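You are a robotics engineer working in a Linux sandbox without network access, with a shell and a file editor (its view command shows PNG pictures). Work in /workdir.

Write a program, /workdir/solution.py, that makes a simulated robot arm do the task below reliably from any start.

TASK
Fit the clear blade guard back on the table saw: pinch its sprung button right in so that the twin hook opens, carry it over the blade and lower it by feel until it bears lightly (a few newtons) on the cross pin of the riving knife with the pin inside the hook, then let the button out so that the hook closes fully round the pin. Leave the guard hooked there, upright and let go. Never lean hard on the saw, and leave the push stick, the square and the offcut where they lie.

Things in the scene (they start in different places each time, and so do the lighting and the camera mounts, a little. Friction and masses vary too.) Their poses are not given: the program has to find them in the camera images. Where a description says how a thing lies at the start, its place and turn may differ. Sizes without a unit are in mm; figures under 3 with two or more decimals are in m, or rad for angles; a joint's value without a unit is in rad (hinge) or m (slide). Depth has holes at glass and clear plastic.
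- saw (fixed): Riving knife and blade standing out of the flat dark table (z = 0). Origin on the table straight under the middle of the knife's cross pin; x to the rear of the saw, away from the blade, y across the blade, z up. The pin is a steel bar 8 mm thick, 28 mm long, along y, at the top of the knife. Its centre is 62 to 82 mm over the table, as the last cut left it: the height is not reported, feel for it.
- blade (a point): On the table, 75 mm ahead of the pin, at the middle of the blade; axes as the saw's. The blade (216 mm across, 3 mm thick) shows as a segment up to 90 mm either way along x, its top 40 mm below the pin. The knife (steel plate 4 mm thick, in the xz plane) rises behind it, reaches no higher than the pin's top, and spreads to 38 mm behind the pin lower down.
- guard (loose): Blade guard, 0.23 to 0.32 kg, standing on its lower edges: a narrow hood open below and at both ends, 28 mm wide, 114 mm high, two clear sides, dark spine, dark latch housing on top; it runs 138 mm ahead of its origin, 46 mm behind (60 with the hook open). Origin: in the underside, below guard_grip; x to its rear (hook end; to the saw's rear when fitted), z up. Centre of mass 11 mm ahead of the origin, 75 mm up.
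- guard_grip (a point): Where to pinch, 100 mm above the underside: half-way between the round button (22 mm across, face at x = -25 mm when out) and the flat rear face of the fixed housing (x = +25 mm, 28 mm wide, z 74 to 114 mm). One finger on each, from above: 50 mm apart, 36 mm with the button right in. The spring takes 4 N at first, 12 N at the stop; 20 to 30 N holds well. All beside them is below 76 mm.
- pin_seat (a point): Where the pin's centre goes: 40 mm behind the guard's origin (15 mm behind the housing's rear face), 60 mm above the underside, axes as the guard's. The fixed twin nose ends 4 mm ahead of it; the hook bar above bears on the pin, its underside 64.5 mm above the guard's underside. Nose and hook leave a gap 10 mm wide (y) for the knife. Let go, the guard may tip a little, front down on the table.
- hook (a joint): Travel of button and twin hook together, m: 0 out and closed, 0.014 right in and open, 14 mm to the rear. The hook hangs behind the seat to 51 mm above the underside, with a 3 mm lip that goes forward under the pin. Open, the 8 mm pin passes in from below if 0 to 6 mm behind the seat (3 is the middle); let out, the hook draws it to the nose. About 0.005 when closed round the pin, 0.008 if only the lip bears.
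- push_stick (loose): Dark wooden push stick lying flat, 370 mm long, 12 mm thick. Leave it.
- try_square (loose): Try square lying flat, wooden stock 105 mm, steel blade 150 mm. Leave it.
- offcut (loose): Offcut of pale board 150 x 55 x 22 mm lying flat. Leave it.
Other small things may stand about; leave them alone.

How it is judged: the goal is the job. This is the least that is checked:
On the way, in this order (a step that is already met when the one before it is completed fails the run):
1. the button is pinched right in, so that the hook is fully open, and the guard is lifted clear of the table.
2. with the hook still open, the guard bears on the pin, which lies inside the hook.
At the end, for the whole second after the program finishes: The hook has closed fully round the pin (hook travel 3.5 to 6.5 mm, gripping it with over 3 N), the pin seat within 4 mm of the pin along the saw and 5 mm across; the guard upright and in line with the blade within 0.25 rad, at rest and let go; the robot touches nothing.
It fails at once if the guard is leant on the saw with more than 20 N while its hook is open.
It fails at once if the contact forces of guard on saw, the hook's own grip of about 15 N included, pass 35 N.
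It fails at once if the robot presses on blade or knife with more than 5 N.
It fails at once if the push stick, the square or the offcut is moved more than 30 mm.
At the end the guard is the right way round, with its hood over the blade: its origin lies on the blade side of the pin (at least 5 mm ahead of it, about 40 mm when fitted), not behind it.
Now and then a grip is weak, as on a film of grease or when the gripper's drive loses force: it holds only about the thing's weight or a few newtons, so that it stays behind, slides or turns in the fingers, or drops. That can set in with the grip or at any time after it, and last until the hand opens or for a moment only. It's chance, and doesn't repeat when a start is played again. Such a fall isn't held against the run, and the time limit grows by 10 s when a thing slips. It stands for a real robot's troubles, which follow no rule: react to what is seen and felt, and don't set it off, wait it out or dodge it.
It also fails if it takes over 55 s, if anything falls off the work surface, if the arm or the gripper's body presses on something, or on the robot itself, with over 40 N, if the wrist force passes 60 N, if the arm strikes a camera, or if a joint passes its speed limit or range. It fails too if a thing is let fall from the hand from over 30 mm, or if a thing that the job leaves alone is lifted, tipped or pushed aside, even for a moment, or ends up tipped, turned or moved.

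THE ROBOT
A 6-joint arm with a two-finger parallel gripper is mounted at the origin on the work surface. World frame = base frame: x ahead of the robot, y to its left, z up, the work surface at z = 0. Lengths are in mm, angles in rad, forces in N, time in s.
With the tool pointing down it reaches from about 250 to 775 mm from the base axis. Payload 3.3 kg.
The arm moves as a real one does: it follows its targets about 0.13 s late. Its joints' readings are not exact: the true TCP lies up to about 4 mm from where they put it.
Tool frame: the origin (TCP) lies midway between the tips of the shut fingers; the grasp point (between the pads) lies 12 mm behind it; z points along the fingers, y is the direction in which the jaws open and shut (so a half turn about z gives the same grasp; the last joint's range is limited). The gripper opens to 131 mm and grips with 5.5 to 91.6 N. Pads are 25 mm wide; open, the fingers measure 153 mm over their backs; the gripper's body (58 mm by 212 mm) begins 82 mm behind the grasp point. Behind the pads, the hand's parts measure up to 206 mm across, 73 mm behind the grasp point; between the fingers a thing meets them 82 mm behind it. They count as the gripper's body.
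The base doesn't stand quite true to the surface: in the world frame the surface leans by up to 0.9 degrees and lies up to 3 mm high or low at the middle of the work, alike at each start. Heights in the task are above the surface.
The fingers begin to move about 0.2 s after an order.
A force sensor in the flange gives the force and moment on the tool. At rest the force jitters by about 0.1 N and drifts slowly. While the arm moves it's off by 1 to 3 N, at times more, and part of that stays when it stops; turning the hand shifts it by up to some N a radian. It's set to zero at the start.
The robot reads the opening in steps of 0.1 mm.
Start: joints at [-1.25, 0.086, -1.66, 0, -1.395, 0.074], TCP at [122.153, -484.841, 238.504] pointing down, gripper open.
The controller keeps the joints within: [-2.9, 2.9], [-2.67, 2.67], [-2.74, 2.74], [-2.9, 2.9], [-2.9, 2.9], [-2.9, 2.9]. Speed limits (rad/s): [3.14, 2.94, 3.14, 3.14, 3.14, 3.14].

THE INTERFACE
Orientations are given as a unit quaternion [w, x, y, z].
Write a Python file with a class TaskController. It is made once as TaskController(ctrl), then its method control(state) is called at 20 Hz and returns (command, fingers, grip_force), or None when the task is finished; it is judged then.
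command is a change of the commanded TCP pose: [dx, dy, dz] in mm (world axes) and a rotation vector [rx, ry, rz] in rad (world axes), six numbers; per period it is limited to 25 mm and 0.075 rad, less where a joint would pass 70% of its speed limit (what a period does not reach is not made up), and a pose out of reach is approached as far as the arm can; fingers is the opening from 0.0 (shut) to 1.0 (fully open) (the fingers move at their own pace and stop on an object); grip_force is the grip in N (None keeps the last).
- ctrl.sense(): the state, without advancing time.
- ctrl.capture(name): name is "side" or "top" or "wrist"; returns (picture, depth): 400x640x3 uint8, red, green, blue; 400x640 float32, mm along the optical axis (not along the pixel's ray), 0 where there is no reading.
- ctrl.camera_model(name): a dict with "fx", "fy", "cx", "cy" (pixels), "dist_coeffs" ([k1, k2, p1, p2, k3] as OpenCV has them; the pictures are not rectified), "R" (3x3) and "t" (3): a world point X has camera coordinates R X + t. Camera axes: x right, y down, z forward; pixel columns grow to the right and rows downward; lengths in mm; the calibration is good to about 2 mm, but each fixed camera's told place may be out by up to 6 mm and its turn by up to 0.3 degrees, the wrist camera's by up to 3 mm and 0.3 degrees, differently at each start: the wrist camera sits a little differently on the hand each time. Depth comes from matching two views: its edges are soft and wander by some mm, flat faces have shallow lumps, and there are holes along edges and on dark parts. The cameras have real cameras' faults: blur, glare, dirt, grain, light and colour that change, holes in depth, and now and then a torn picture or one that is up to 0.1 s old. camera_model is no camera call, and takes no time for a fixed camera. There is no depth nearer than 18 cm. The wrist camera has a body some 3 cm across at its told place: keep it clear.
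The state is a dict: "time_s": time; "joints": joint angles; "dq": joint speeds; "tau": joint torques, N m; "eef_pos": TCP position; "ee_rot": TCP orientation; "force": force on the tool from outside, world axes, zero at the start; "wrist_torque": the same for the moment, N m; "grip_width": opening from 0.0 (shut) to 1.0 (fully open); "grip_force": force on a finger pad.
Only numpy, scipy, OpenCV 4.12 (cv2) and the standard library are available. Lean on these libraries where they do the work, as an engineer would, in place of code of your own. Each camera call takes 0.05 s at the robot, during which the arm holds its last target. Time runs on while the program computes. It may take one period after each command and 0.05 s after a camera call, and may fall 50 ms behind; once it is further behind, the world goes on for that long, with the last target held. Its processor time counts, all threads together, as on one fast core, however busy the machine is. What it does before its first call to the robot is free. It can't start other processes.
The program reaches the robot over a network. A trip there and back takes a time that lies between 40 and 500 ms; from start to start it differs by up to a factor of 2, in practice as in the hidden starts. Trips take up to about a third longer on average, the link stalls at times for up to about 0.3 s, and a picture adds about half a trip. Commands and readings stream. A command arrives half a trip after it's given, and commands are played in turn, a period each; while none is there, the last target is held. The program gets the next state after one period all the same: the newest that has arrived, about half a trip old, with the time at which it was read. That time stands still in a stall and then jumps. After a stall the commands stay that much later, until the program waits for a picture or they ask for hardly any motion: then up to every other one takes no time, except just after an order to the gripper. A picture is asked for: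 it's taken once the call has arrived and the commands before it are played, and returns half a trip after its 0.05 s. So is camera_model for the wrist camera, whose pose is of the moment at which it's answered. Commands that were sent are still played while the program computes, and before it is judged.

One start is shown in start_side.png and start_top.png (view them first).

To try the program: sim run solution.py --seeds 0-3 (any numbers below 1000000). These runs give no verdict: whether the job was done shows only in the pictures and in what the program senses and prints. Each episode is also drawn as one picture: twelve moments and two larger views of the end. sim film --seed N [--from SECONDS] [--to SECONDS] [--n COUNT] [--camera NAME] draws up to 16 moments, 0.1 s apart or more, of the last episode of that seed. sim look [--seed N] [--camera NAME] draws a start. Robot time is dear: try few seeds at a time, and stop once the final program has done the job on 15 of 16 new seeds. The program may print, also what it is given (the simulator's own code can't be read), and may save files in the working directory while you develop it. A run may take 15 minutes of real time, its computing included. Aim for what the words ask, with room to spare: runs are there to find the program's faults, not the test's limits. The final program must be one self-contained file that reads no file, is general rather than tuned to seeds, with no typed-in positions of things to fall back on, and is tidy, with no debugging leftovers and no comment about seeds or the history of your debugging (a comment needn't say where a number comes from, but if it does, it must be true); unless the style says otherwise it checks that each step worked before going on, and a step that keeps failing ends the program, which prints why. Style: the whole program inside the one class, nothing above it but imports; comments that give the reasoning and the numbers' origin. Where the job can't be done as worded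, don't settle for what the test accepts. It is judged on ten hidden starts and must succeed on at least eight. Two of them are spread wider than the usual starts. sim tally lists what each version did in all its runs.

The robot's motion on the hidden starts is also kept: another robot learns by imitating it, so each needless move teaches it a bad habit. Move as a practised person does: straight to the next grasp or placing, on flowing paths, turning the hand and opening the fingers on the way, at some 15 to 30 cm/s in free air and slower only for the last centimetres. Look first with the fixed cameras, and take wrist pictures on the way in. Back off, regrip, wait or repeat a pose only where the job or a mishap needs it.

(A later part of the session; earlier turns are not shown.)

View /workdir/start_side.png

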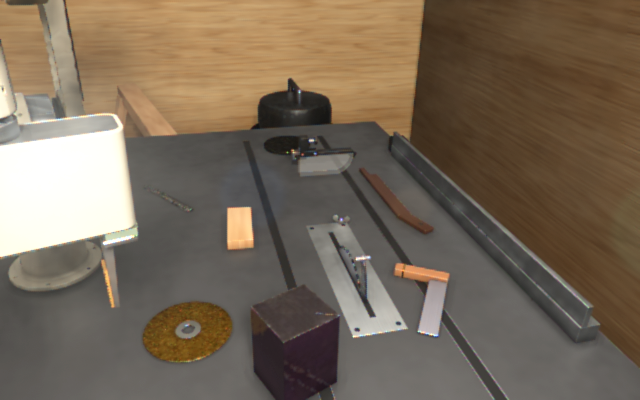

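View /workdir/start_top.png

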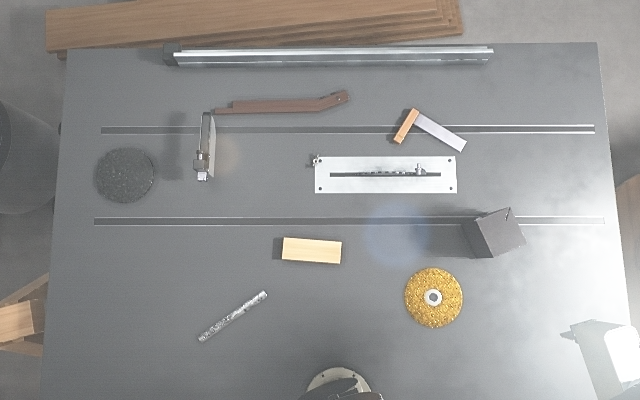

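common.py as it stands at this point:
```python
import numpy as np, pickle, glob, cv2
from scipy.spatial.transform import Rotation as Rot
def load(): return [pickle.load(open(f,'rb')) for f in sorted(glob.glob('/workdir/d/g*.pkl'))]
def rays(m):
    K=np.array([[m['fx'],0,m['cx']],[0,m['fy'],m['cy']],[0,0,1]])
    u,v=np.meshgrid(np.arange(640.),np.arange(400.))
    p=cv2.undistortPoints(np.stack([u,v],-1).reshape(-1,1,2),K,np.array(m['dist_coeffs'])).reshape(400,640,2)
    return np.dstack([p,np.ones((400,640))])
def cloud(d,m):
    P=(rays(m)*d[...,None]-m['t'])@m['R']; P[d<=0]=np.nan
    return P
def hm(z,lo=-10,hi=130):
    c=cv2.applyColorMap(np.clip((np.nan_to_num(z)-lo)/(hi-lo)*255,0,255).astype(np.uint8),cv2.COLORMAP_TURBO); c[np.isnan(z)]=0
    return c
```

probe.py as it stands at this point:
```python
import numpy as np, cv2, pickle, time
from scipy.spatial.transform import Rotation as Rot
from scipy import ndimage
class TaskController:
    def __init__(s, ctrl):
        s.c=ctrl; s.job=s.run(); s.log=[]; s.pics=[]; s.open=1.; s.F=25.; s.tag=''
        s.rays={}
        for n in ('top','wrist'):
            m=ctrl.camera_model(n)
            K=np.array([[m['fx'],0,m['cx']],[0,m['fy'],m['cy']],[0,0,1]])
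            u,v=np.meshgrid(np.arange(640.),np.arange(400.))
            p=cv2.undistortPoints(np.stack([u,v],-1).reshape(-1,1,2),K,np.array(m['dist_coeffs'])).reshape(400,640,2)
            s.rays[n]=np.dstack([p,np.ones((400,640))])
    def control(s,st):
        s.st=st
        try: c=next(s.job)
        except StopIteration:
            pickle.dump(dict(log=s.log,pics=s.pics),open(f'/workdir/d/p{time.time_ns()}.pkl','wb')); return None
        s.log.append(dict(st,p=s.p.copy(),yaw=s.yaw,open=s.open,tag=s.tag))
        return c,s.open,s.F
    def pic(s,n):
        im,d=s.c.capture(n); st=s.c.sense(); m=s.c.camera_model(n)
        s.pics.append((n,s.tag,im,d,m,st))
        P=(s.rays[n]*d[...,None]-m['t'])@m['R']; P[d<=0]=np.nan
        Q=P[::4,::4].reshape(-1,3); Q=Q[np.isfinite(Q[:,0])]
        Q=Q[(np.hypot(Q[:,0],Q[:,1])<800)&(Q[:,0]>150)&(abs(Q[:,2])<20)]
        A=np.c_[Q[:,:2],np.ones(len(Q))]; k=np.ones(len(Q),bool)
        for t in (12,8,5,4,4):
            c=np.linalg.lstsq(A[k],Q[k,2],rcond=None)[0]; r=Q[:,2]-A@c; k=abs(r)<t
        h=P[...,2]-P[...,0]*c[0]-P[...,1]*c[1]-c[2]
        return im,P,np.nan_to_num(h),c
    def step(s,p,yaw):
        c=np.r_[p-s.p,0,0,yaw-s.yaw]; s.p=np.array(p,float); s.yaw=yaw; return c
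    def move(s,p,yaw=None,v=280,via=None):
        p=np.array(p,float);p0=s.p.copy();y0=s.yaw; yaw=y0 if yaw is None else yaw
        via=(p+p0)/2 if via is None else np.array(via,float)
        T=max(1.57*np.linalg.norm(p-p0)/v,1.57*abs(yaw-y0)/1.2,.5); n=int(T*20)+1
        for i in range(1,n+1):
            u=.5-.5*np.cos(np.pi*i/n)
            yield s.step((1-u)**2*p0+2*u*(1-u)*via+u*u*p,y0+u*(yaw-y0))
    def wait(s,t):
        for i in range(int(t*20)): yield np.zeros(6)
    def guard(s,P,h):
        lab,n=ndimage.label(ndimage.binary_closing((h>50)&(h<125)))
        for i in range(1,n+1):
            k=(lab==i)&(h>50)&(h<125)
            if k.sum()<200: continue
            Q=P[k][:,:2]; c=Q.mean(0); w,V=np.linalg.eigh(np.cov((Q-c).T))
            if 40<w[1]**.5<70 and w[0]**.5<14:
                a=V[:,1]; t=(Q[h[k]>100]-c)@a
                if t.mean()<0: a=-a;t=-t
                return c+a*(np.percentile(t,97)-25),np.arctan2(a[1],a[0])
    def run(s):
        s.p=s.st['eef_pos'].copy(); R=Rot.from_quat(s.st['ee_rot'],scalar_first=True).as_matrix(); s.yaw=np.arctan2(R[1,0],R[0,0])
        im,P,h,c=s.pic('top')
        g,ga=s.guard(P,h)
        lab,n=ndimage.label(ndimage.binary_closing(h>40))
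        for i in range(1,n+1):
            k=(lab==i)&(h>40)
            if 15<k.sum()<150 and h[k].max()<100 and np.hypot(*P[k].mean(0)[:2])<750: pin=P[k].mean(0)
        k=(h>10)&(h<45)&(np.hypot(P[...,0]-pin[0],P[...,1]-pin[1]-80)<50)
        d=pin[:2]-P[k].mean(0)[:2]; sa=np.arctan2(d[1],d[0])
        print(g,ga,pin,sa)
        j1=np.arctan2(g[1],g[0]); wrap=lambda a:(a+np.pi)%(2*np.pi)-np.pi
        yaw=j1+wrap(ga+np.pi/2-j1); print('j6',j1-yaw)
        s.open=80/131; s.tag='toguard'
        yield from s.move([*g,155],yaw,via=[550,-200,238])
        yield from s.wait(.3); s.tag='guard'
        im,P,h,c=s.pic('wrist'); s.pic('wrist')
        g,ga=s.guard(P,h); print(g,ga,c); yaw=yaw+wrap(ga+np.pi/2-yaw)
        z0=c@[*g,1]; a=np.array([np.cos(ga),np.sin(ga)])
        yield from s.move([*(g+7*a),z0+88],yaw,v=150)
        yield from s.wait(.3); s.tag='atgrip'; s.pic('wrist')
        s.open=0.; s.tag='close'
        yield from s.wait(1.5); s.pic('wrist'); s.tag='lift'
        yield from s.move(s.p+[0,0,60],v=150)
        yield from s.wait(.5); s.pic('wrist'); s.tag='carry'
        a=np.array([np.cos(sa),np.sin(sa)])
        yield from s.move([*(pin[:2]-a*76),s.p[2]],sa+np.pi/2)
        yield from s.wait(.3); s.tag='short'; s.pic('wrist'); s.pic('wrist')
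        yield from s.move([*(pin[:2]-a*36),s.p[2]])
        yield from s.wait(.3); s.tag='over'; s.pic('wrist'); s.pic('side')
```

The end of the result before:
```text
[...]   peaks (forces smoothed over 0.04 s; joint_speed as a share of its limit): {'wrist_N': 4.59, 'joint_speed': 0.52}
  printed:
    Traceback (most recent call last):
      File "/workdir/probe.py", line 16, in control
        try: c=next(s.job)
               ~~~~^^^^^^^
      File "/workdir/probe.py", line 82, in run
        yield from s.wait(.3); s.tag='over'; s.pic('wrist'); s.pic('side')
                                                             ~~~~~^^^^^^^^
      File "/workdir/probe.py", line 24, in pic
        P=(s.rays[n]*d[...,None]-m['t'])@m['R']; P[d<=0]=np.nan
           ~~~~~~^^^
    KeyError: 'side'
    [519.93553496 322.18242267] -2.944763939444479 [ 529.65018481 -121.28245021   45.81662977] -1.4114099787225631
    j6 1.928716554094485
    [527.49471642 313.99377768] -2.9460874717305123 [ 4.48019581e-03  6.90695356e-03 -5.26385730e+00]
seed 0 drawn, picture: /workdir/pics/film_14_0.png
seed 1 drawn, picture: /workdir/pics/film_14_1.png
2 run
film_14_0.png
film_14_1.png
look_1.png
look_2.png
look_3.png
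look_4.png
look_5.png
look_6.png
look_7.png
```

```bash
cd /workdir; sed -i "s/for n in ('top','wrist'):/for n in ('top','wrist','side'):/" probe.py; sim run probe.py --seeds 2-3; cat >> common.py <<'E'
def runs(p='p'): return [pickle.load(open(f,'rb')) for f in sorted(glob.glob(f'/workdir/d/{p}*.pkl'))]
E
python3 -c "
from common import *
for j,r in enumerate(runs()):
  rows=[np.hstack([p[2][...,::-1],hm(cloud(p[3],p[4])[...,2],-10,190)]) for p in [r['pics'][i] for i in (1,4,6,8)]]
  cv2.imwrite(f'm{j}.png',np.vstack(rows))
"
```

View /workdir/m0.png

View /workdir/m1.png

View /workdir/pics/film_14_0.png

```text
seed 2: ran (17.22 s, 0.05 s of it while the program computed)
  peaks (forces smoothed over 0.04 s; joint_speed as a share of its limit): {'wrist_N': 6.13, 'joint_speed': 0.51}
  printed:
    [433.23945171 184.52294865] 2.551356737625536 [ 507.20201024 -201.25653306   57.14617421] -1.7151594693372434
    j6 2.5636771939872585
    [430.8416188  183.78182428] 2.5552477021816236 [ 2.35978715e-03  6.52487259e-03 -5.02981852e+00]
seed 3: ran (17.08 s, 0.11 s of it while the program computed)
  peaks (forces smoothed over 0.04 s; joint_speed as a share of its limit): {'wrist_N': 4.82, 'joint_speed': 0.23}
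  printed:
    [558.68067663 284.39992952] 0.3192933346318596 [ 486.68994084 -213.44973919   54.10485007] -1.5598722122612025
    j6 -1.4192232721985611
    [561.71369281 292.48827881] 0.3410830568508608 [ 4.33912651e-03  3.18771424e-03 -3.52393003e+00]
seed 2 drawn, picture: /workdir/pics/film_16_2.png
seed 3 drawn, picture: /workdir/pics/film_16_3.png
2 run
```

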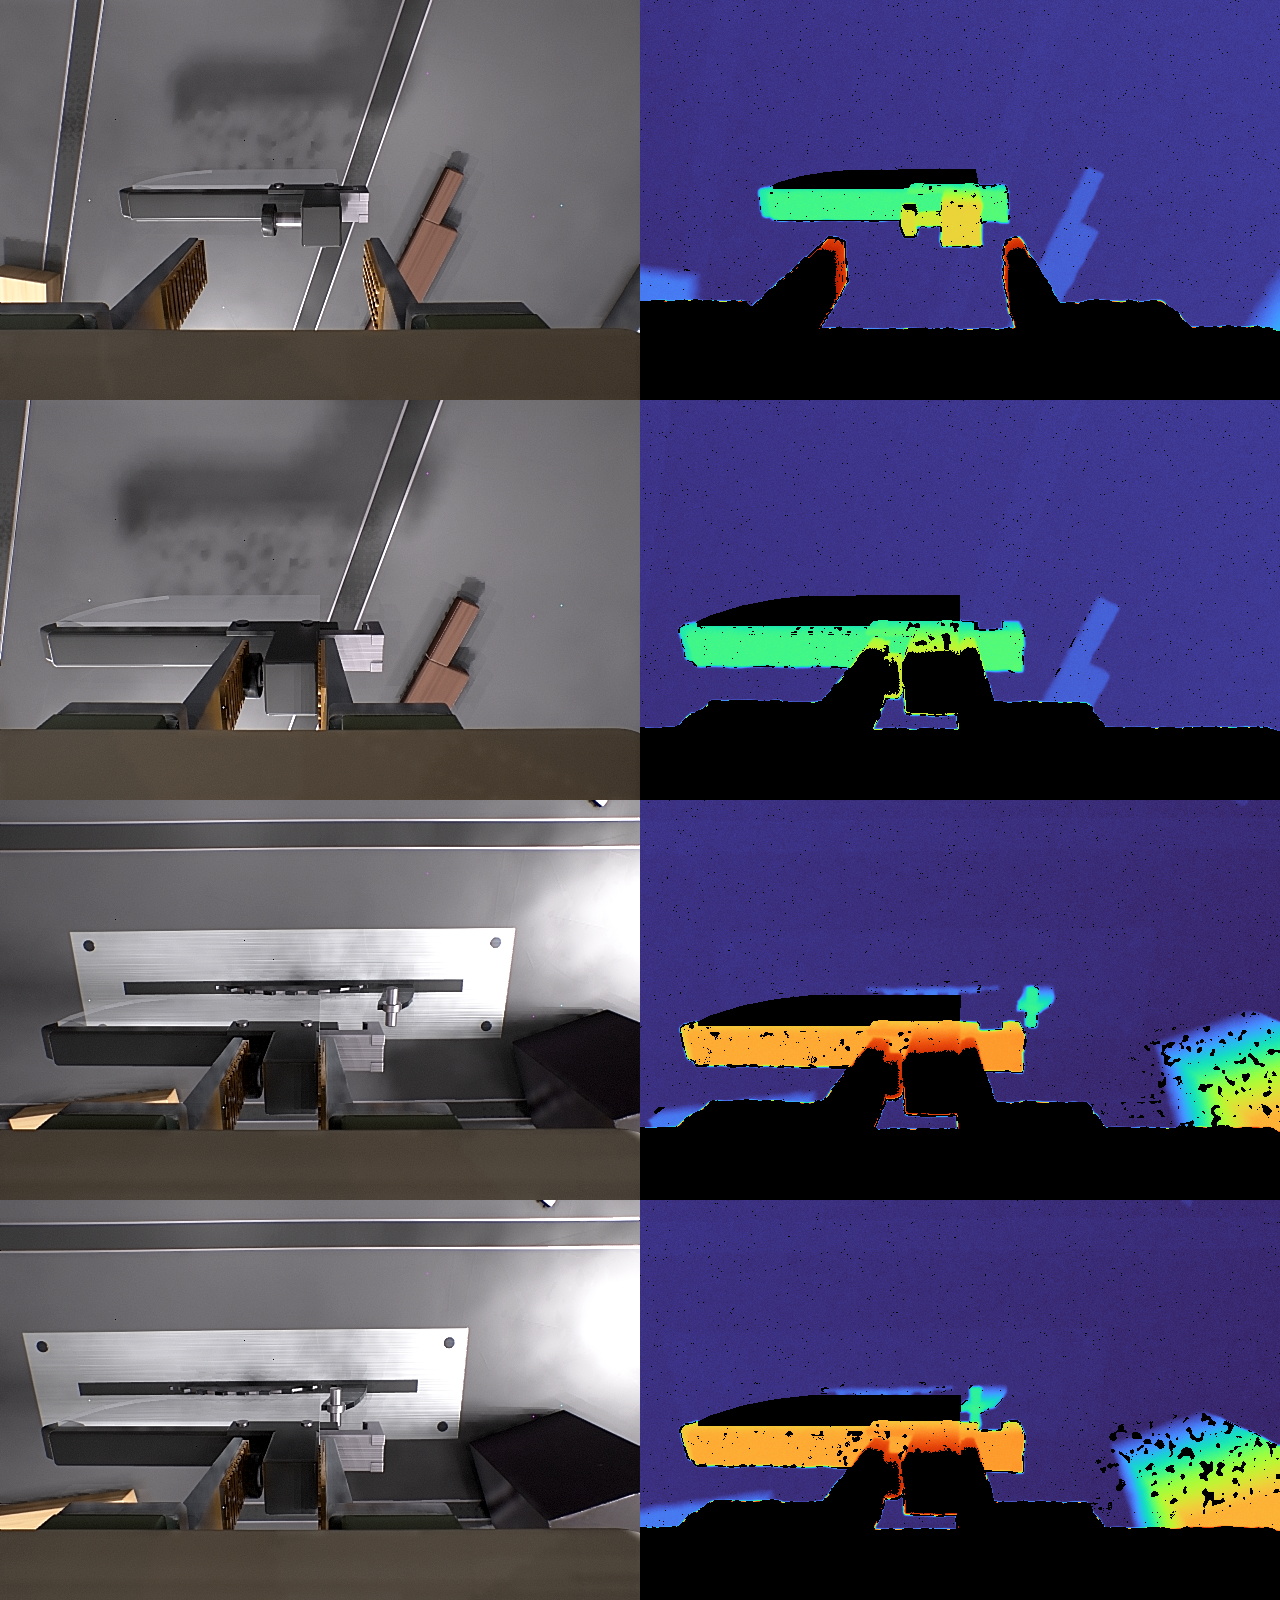

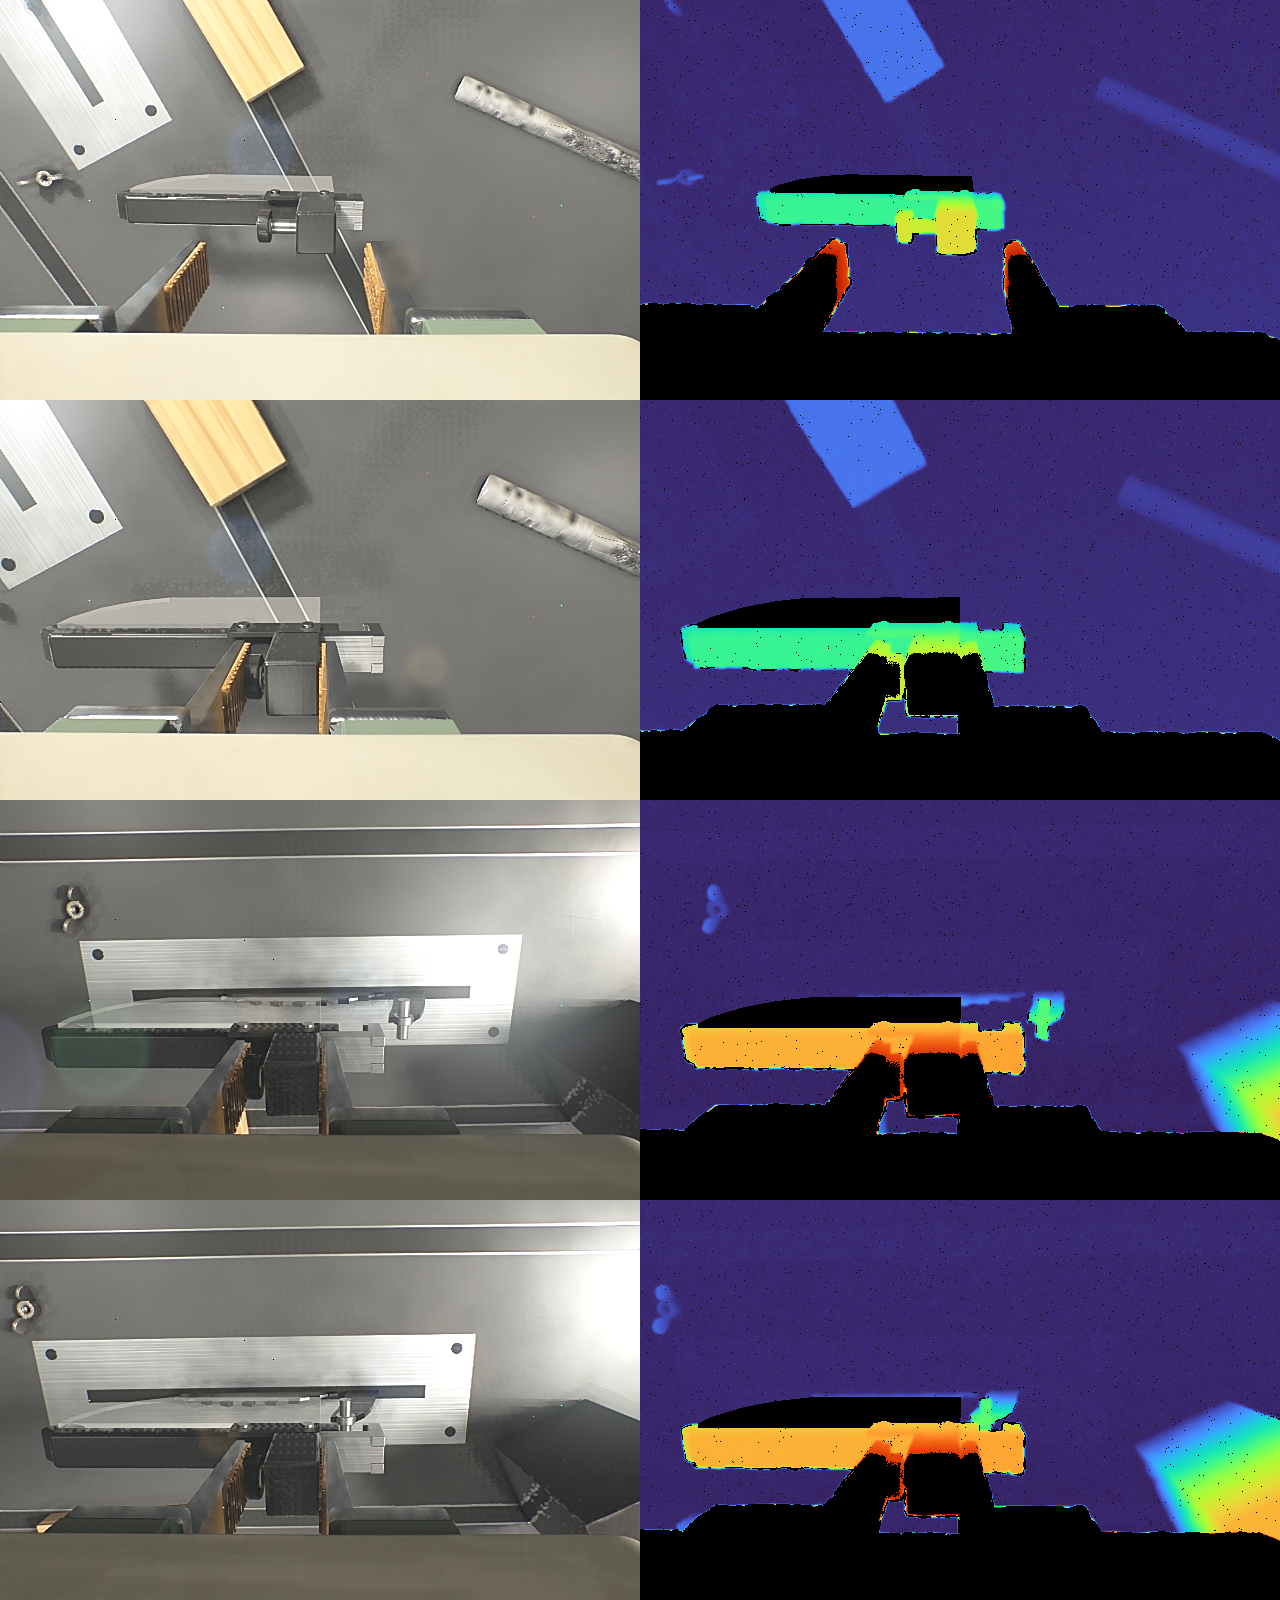

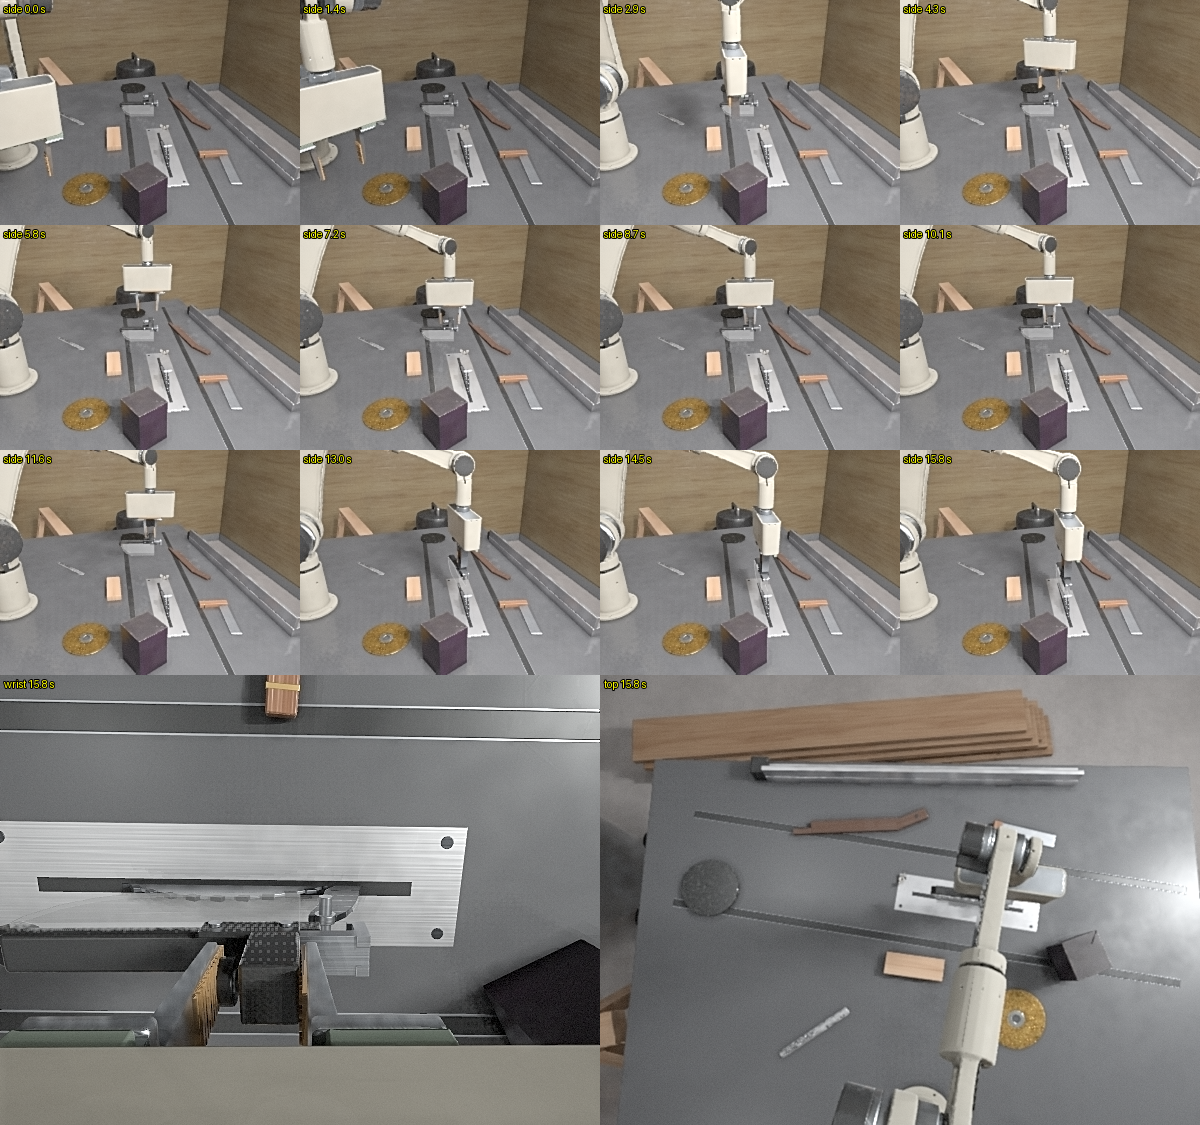

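```bash
cd /workdir; python3 -c "
from common import *
np.set_printoptions(precision=2,suppress=True,linewidth=200)
rows=[]
for j,r in enumerate(runs()):
  for i in (6,7):
    p=r['pics'][i]
    rows.append(cv2.resize(np.hstack([p[2][170:285,305:445,::-1],hm(cloud(p[3],p[4])[...,2],0,150)[170:285,305:445]]),None,fx=4,fy=4,interpolation=cv2.INTER_NEAREST))
cv2.imwrite('m.png',np.vstack(rows))
for l in r['log'][90::2]: print(round(l['time_s'],2),l['tag'],l['eef_pos']-l['p'],l['force'],l['wrist_torque'],round(l['grip_width']*131,1),round(l['grip_force'],1))
"
```

View /workdir/m.png

```text
4.97 guard [ 0.05 -0.63  1.47] [-1.22 -1.45  0.14] [ 0.02 -0.    0.03] 80.0 0.0
5.78 guard [ 0.69 -0.47  7.01] [-1.37 -1.12  0.47] [ 0.02 -0.01  0.04] 80.0 0.0
5.92 guard [ 1.97 -0.94 17.79] [-1.36 -1.42  0.31] [0.01 0.   0.03] 80.0 0.0
5.98 guard [ 3.82 -1.45 31.51] [-1.29 -1.38  0.65] [ 0.03 -0.02  0.03] 80.0 0.0
6.12 guard [ 5.68 -1.42 41.01] [-0.92 -1.3   1.34] [ 0.03 -0.03  0.03] 80.0 0.0
6.22 guard [ 5.86 -1.77 44.64] [-0.89 -1.45  0.71] [ 0.01 -0.03  0.03] 80.0 0.0
6.29 guard [ 5.37 -1.94 43.46] [-0.91 -1.37  0.54] [ 0.01 -0.01  0.02] 80.0 0.0
6.4 guard [ 3.44 -1.69 30.96] [-1.98 -1.71 -0.23] [0.02 0.   0.03] 80.0 0.0
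6.52 guard [ 1.23 -1.21 15.47] [-1.06 -1.77 -0.24] [0.03 0.   0.02] 80.0 0.0
6.61 guard [ 0.03 -0.92  6.46] [-1.42 -1.72 -1.52] [ 0.03 -0.01  0.03] 80.0 0.0
6.72 guard [-0.51 -0.63  1.25] [-0.56 -0.92 -1.07] [ 0.01 -0.01  0.04] 80.0 0.0
7.27 close [ 0.07 -0.2   0.42] [-1.42 -1.24  0.45] [ 0.01 -0.01  0.03] 80.0 0.0
7.35 close [-0.01 -0.23  0.36] [-1.45 -1.06  0.27] [ 0.02 -0.02  0.02] 80.0 0.0
7.47 close [-0.03 -0.25  0.35] [-1.47 -1.09  0.37] [ 0.01 -0.01  0.03] 80.0 0.0
7.57 close [-0.02 -0.23  0.35] [-1.5  -1.    0.38] [ 0.04 -0.01  0.02] 78.4 0.0
7.67 close [ 0.13 -0.26  0.41] [ 2.27 -3.62  4.42] [-0.51 -0.85 -0.02] 60.2 1.9
7.77 close [ 0.07 -0.11  0.37] [-3.8   0.52  5.38] [0.31 0.45 0.  ] 37.7 12.8
7.87 close [ 0.13 -0.11  0.39] [-0.86 -1.31  6.15] [-0.18 -0.32  0.03] 35.1 25.0
7.97 close [ 0.13 -0.13  0.39] [-0.39 -1.41  6.14] [-0.19 -0.32  0.05] 35.1 25.0
8.06 close [ 0.13 -0.13  0.4 ] [-0.62 -1.6   6.09] [-0.18 -0.33  0.05] 35.1 25.0
8.16 close [ 0.15 -0.13  0.4 ] [-0.48 -1.16  5.95] [-0.19 -0.34  0.05] 35.1 25.0
8.26 close [ 0.12 -0.12  0.4 ] [-0.57 -1.45  5.87] [-0.18 -0.31  0.05] 35.1 25.0
8.36 close [ 0.15 -0.15  0.39] [-0.75 -1.41  5.87] [-0.18 -0.33  0.04] 35.1 25.0
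8.47 close [ 0.14 -0.11  0.4 ] [-0.47 -1.35  6.09] [-0.21 -0.33  0.04] 35.1 25.0
8.57 close [ 0.12 -0.15  0.39] [-0.43 -1.32  5.78] [-0.17 -0.32  0.06] 35.1 25.0
8.62 close [ 0.15 -0.11  0.41] [-0.45 -1.62  6.28] [-0.2  -0.32  0.03] 35.1 25.0
9.19 lift [ 0.16 -0.14 -3.03] [-0.45 -1.5   6.14] [-0.18 -0.32  0.03] 35.1 25.0
9.3 lift [  0.13  -0.13 -12.57] [-0.6  -1.54  5.87] [-0.19 -0.34  0.05] 35.1 25.0
9.41 lift [  0.13  -0.11 -25.99] [-0.73 -1.46  6.02] [-0.18 -0.33  0.03] 35.1 25.0
9.46 lift [  0.11  -0.14 -40.2 ] [ 0.93 -1.2   0.83] [-0.2  -0.54  0.04] 35.0 25.0
9.57 lift [ -3.48  -2.05 -47.09] [-1.43 -2.5  -5.19] [-0.02  0.12  0.02] 35.0 25.0
9.62 lift [ -3.55  -2.08 -48.97] [-2.24 -2.01 -4.66] [0.01 0.09 0.02] 35.0 25.0
9.78 lift [ -0.14  -0.22 -24.34] [-1.94 -1.99 -2.35] [0.04 0.03 0.02] 35.0 25.0
9.9 lift [  0.9    0.32 -11.84] [-0.95 -1.38 -2.56] [ 0.05 -0.02  0.04] 35.0 25.0
9.99 lift [ 0.11 -0.1  -5.45] [-1.79 -0.9  -1.86] [0.03 0.05 0.03] 35.0 25.0
10.11 lift [ 0.34  0.02 -0.58] [-0.97 -1.36 -2.67] [0.05 0.01 0.02] 35.0 25.0
10.2 lift [ 0.12 -0.1   0.07] [-1.35 -1.46 -2.83] [0.04 0.02 0.01] 35.0 25.0
10.3 carry [-0.23  0.03  0.05] [-1.04 -1.4  -3.25] [0.04 0.01 0.02] 35.0 25.0
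10.78 carry [-0.7   2.32  0.35] [-1.   -0.89 -2.97] [0.05 0.01 0.03] 35.0 25.0
10.88 carry [-2.01  6.69  0.33] [-1.13 -1.33 -3.1 ] [0.02 0.02 0.03] 35.0 25.0
10.95 carry [-3.92 13.17  0.35] [-1.03 -1.41 -3.01] [0.03 0.04 0.02] 35.0 25.0
11.06 carry [-5.85 20.64  0.78] [-1.59 -0.57 -2.55] [0.11 0.05 0.03] 35.0 25.0
11.18 carry [-6.72 26.45  1.55] [-1.61 -0.35 -2.8 ] [0.07 0.05 0.02] 35.0 25.0
11.27 carry [-7.81 33.11  2.26] [-1.29 -0.24 -2.97] [0.08 0.05 0.01] 35.0 25.0
11.38 carry [-8.29 38.18  3.09] [-1.11 -1.94 -2.8 ] [0.07 0.03 0.01] 35.0 25.0
11.47 carry [-9.84 43.87  3.23] [-0.38 -0.57 -2.71] [0.05 0.05 0.  ] 35.0 25.0
11.53 carry [-12.4   52.32   3.16] [-0.46 -0.78 -2.96] [0.03 0.03 0.  ] 35.0 25.0
11.64 carry [-13.59  56.37   3.15] [-1.13 -0.31 -3.49] [0.06 0.05 0.01] 35.0 25.0
11.77 carry [-13.92  57.02   3.17] [-0.54  0.74 -1.63] [0.05 0.04 0.02] 35.0 25.0
11.87 carry [-15.38  59.35   3.16] [ 0.68 -1.36 -2.34] [0.03 0.03 0.02] 35.0 25.0
11.94 carry [-18.19  65.55   3.16] [ 0.58 -1.02 -1.67] [-0.03  0.07 -0.  ] 35.0 25.0
12.07 carry [-18.03  63.94   3.38] [ 0.42  0.72 -2.86] [ 0.02  0.07 -0.02] 35.0 25.0
12.18 carry [-17.51  62.89   3.52] [ 0.56  0.92 -3.78] [-0.01  0.05 -0.01] 35.0 25.0
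12.26 carry [-18.18  65.15   3.53] [ 1.21 -0.59 -2.9 ] [-0.01  0.04 -0.01] 35.0 25.0
12.33 carry [-18.99  68.02   3.53] [ 1.12  0.84 -2.25] [-0.03  0.06 -0.01] 35.0 25.0
12.45 carry [-17.23  62.28   3.57] [ 0.59  0.6  -2.22] [-0.04  0.04 -0.03] 35.0 25.0
12.57 carry [-14.87  54.37   3.59] [ 1.33  1.07 -3.74] [-0.05  0.05 -0.03] 35.0 25.0
12.65 carry [-14.84  54.44   3.63] [ 0.46  0.71 -1.65] [-0.05  0.04 -0.01] 35.0 25.0
12.76 carry [-12.94  48.04   3.62] [ 1.04  0.86 -1.44] [-0.08  0.03 -0.01] 35.0 25.0
12.86 carry [-11.24  42.38   3.64] [ 0.24  3.69 -2.29] [-0.08  0.01 -0.02] 35.0 25.0
12.97 carry [-8.73 33.99  3.65] [ 0.33  1.17 -2.96] [-0.09  0.03 -0.02] 35.0 25.0
13.07 carry [-7.13 28.46  3.63] [ 0.19  1.93 -3.1 ] [-0.09  0.01 -0.02] 35.0 25.0
13.17 carry [-5.04 21.49  3.64] [ 0.62  1.97 -2.23] [-0.1   0.01 -0.01] 35.0 25.0
13.27 carry [-2.88 14.22  3.64] [ 0.24  3.67 -2.86] [-0.12 -0.01 -0.01] 35.0 25.0
13.37 carry [-1.01  7.85  3.61] [ 0.06  2.05 -3.06] [-0.11  0.   -0.02] 35.0 25.0
13.47 carry [0.31 3.35 3.59] [ 0.3   2.06 -2.72] [-0.08  0.01 -0.01] 35.0 25.0
13.56 carry [0.67 1.47 3.12] [-0.19  2.17 -2.51] [-0.09 -0.01 -0.02] 35.0 25.0
14.44 short [0.5  2.86 0.44] [ 0.19  2.41 -2.62] [-0.07 -0.01  0.  ] 35.0 25.0
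14.56 short [ 1.72 11.28  0.45] [ 0.24  2.18 -2.88] [-0.09 -0.01 -0.01] 35.0 25.0
14.66 short [ 3.25 21.82  0.44] [ 0.36  3.54 -2.37] [ 0.01 -0.02 -0.  ] 35.0 25.0
14.75 short [ 4.32 28.72  0.48] [ 0.24  3.1  -2.19] [ 0.04 -0.02 -0.01] 35.0 25.0
14.83 short [ 4.27 28.55  0.52] [-0.65  3.21 -2.63] [ 0.   -0.02 -0.03] 35.0 25.0
14.96 short [ 2.51 16.45  0.46] [-1.38  1.52 -2.37] [-0.08 -0.01 -0.01] 35.0 25.0
15.06 short [1.1  6.8  0.39] [-0.66  1.37 -2.27] [-0.15  0.    0.  ] 35.0 25.0
15.15 short [0.27 1.43 0.3 ] [-0.41  1.84 -2.28] [-0.16  0.01 -0.02] 35.0 25.0
```

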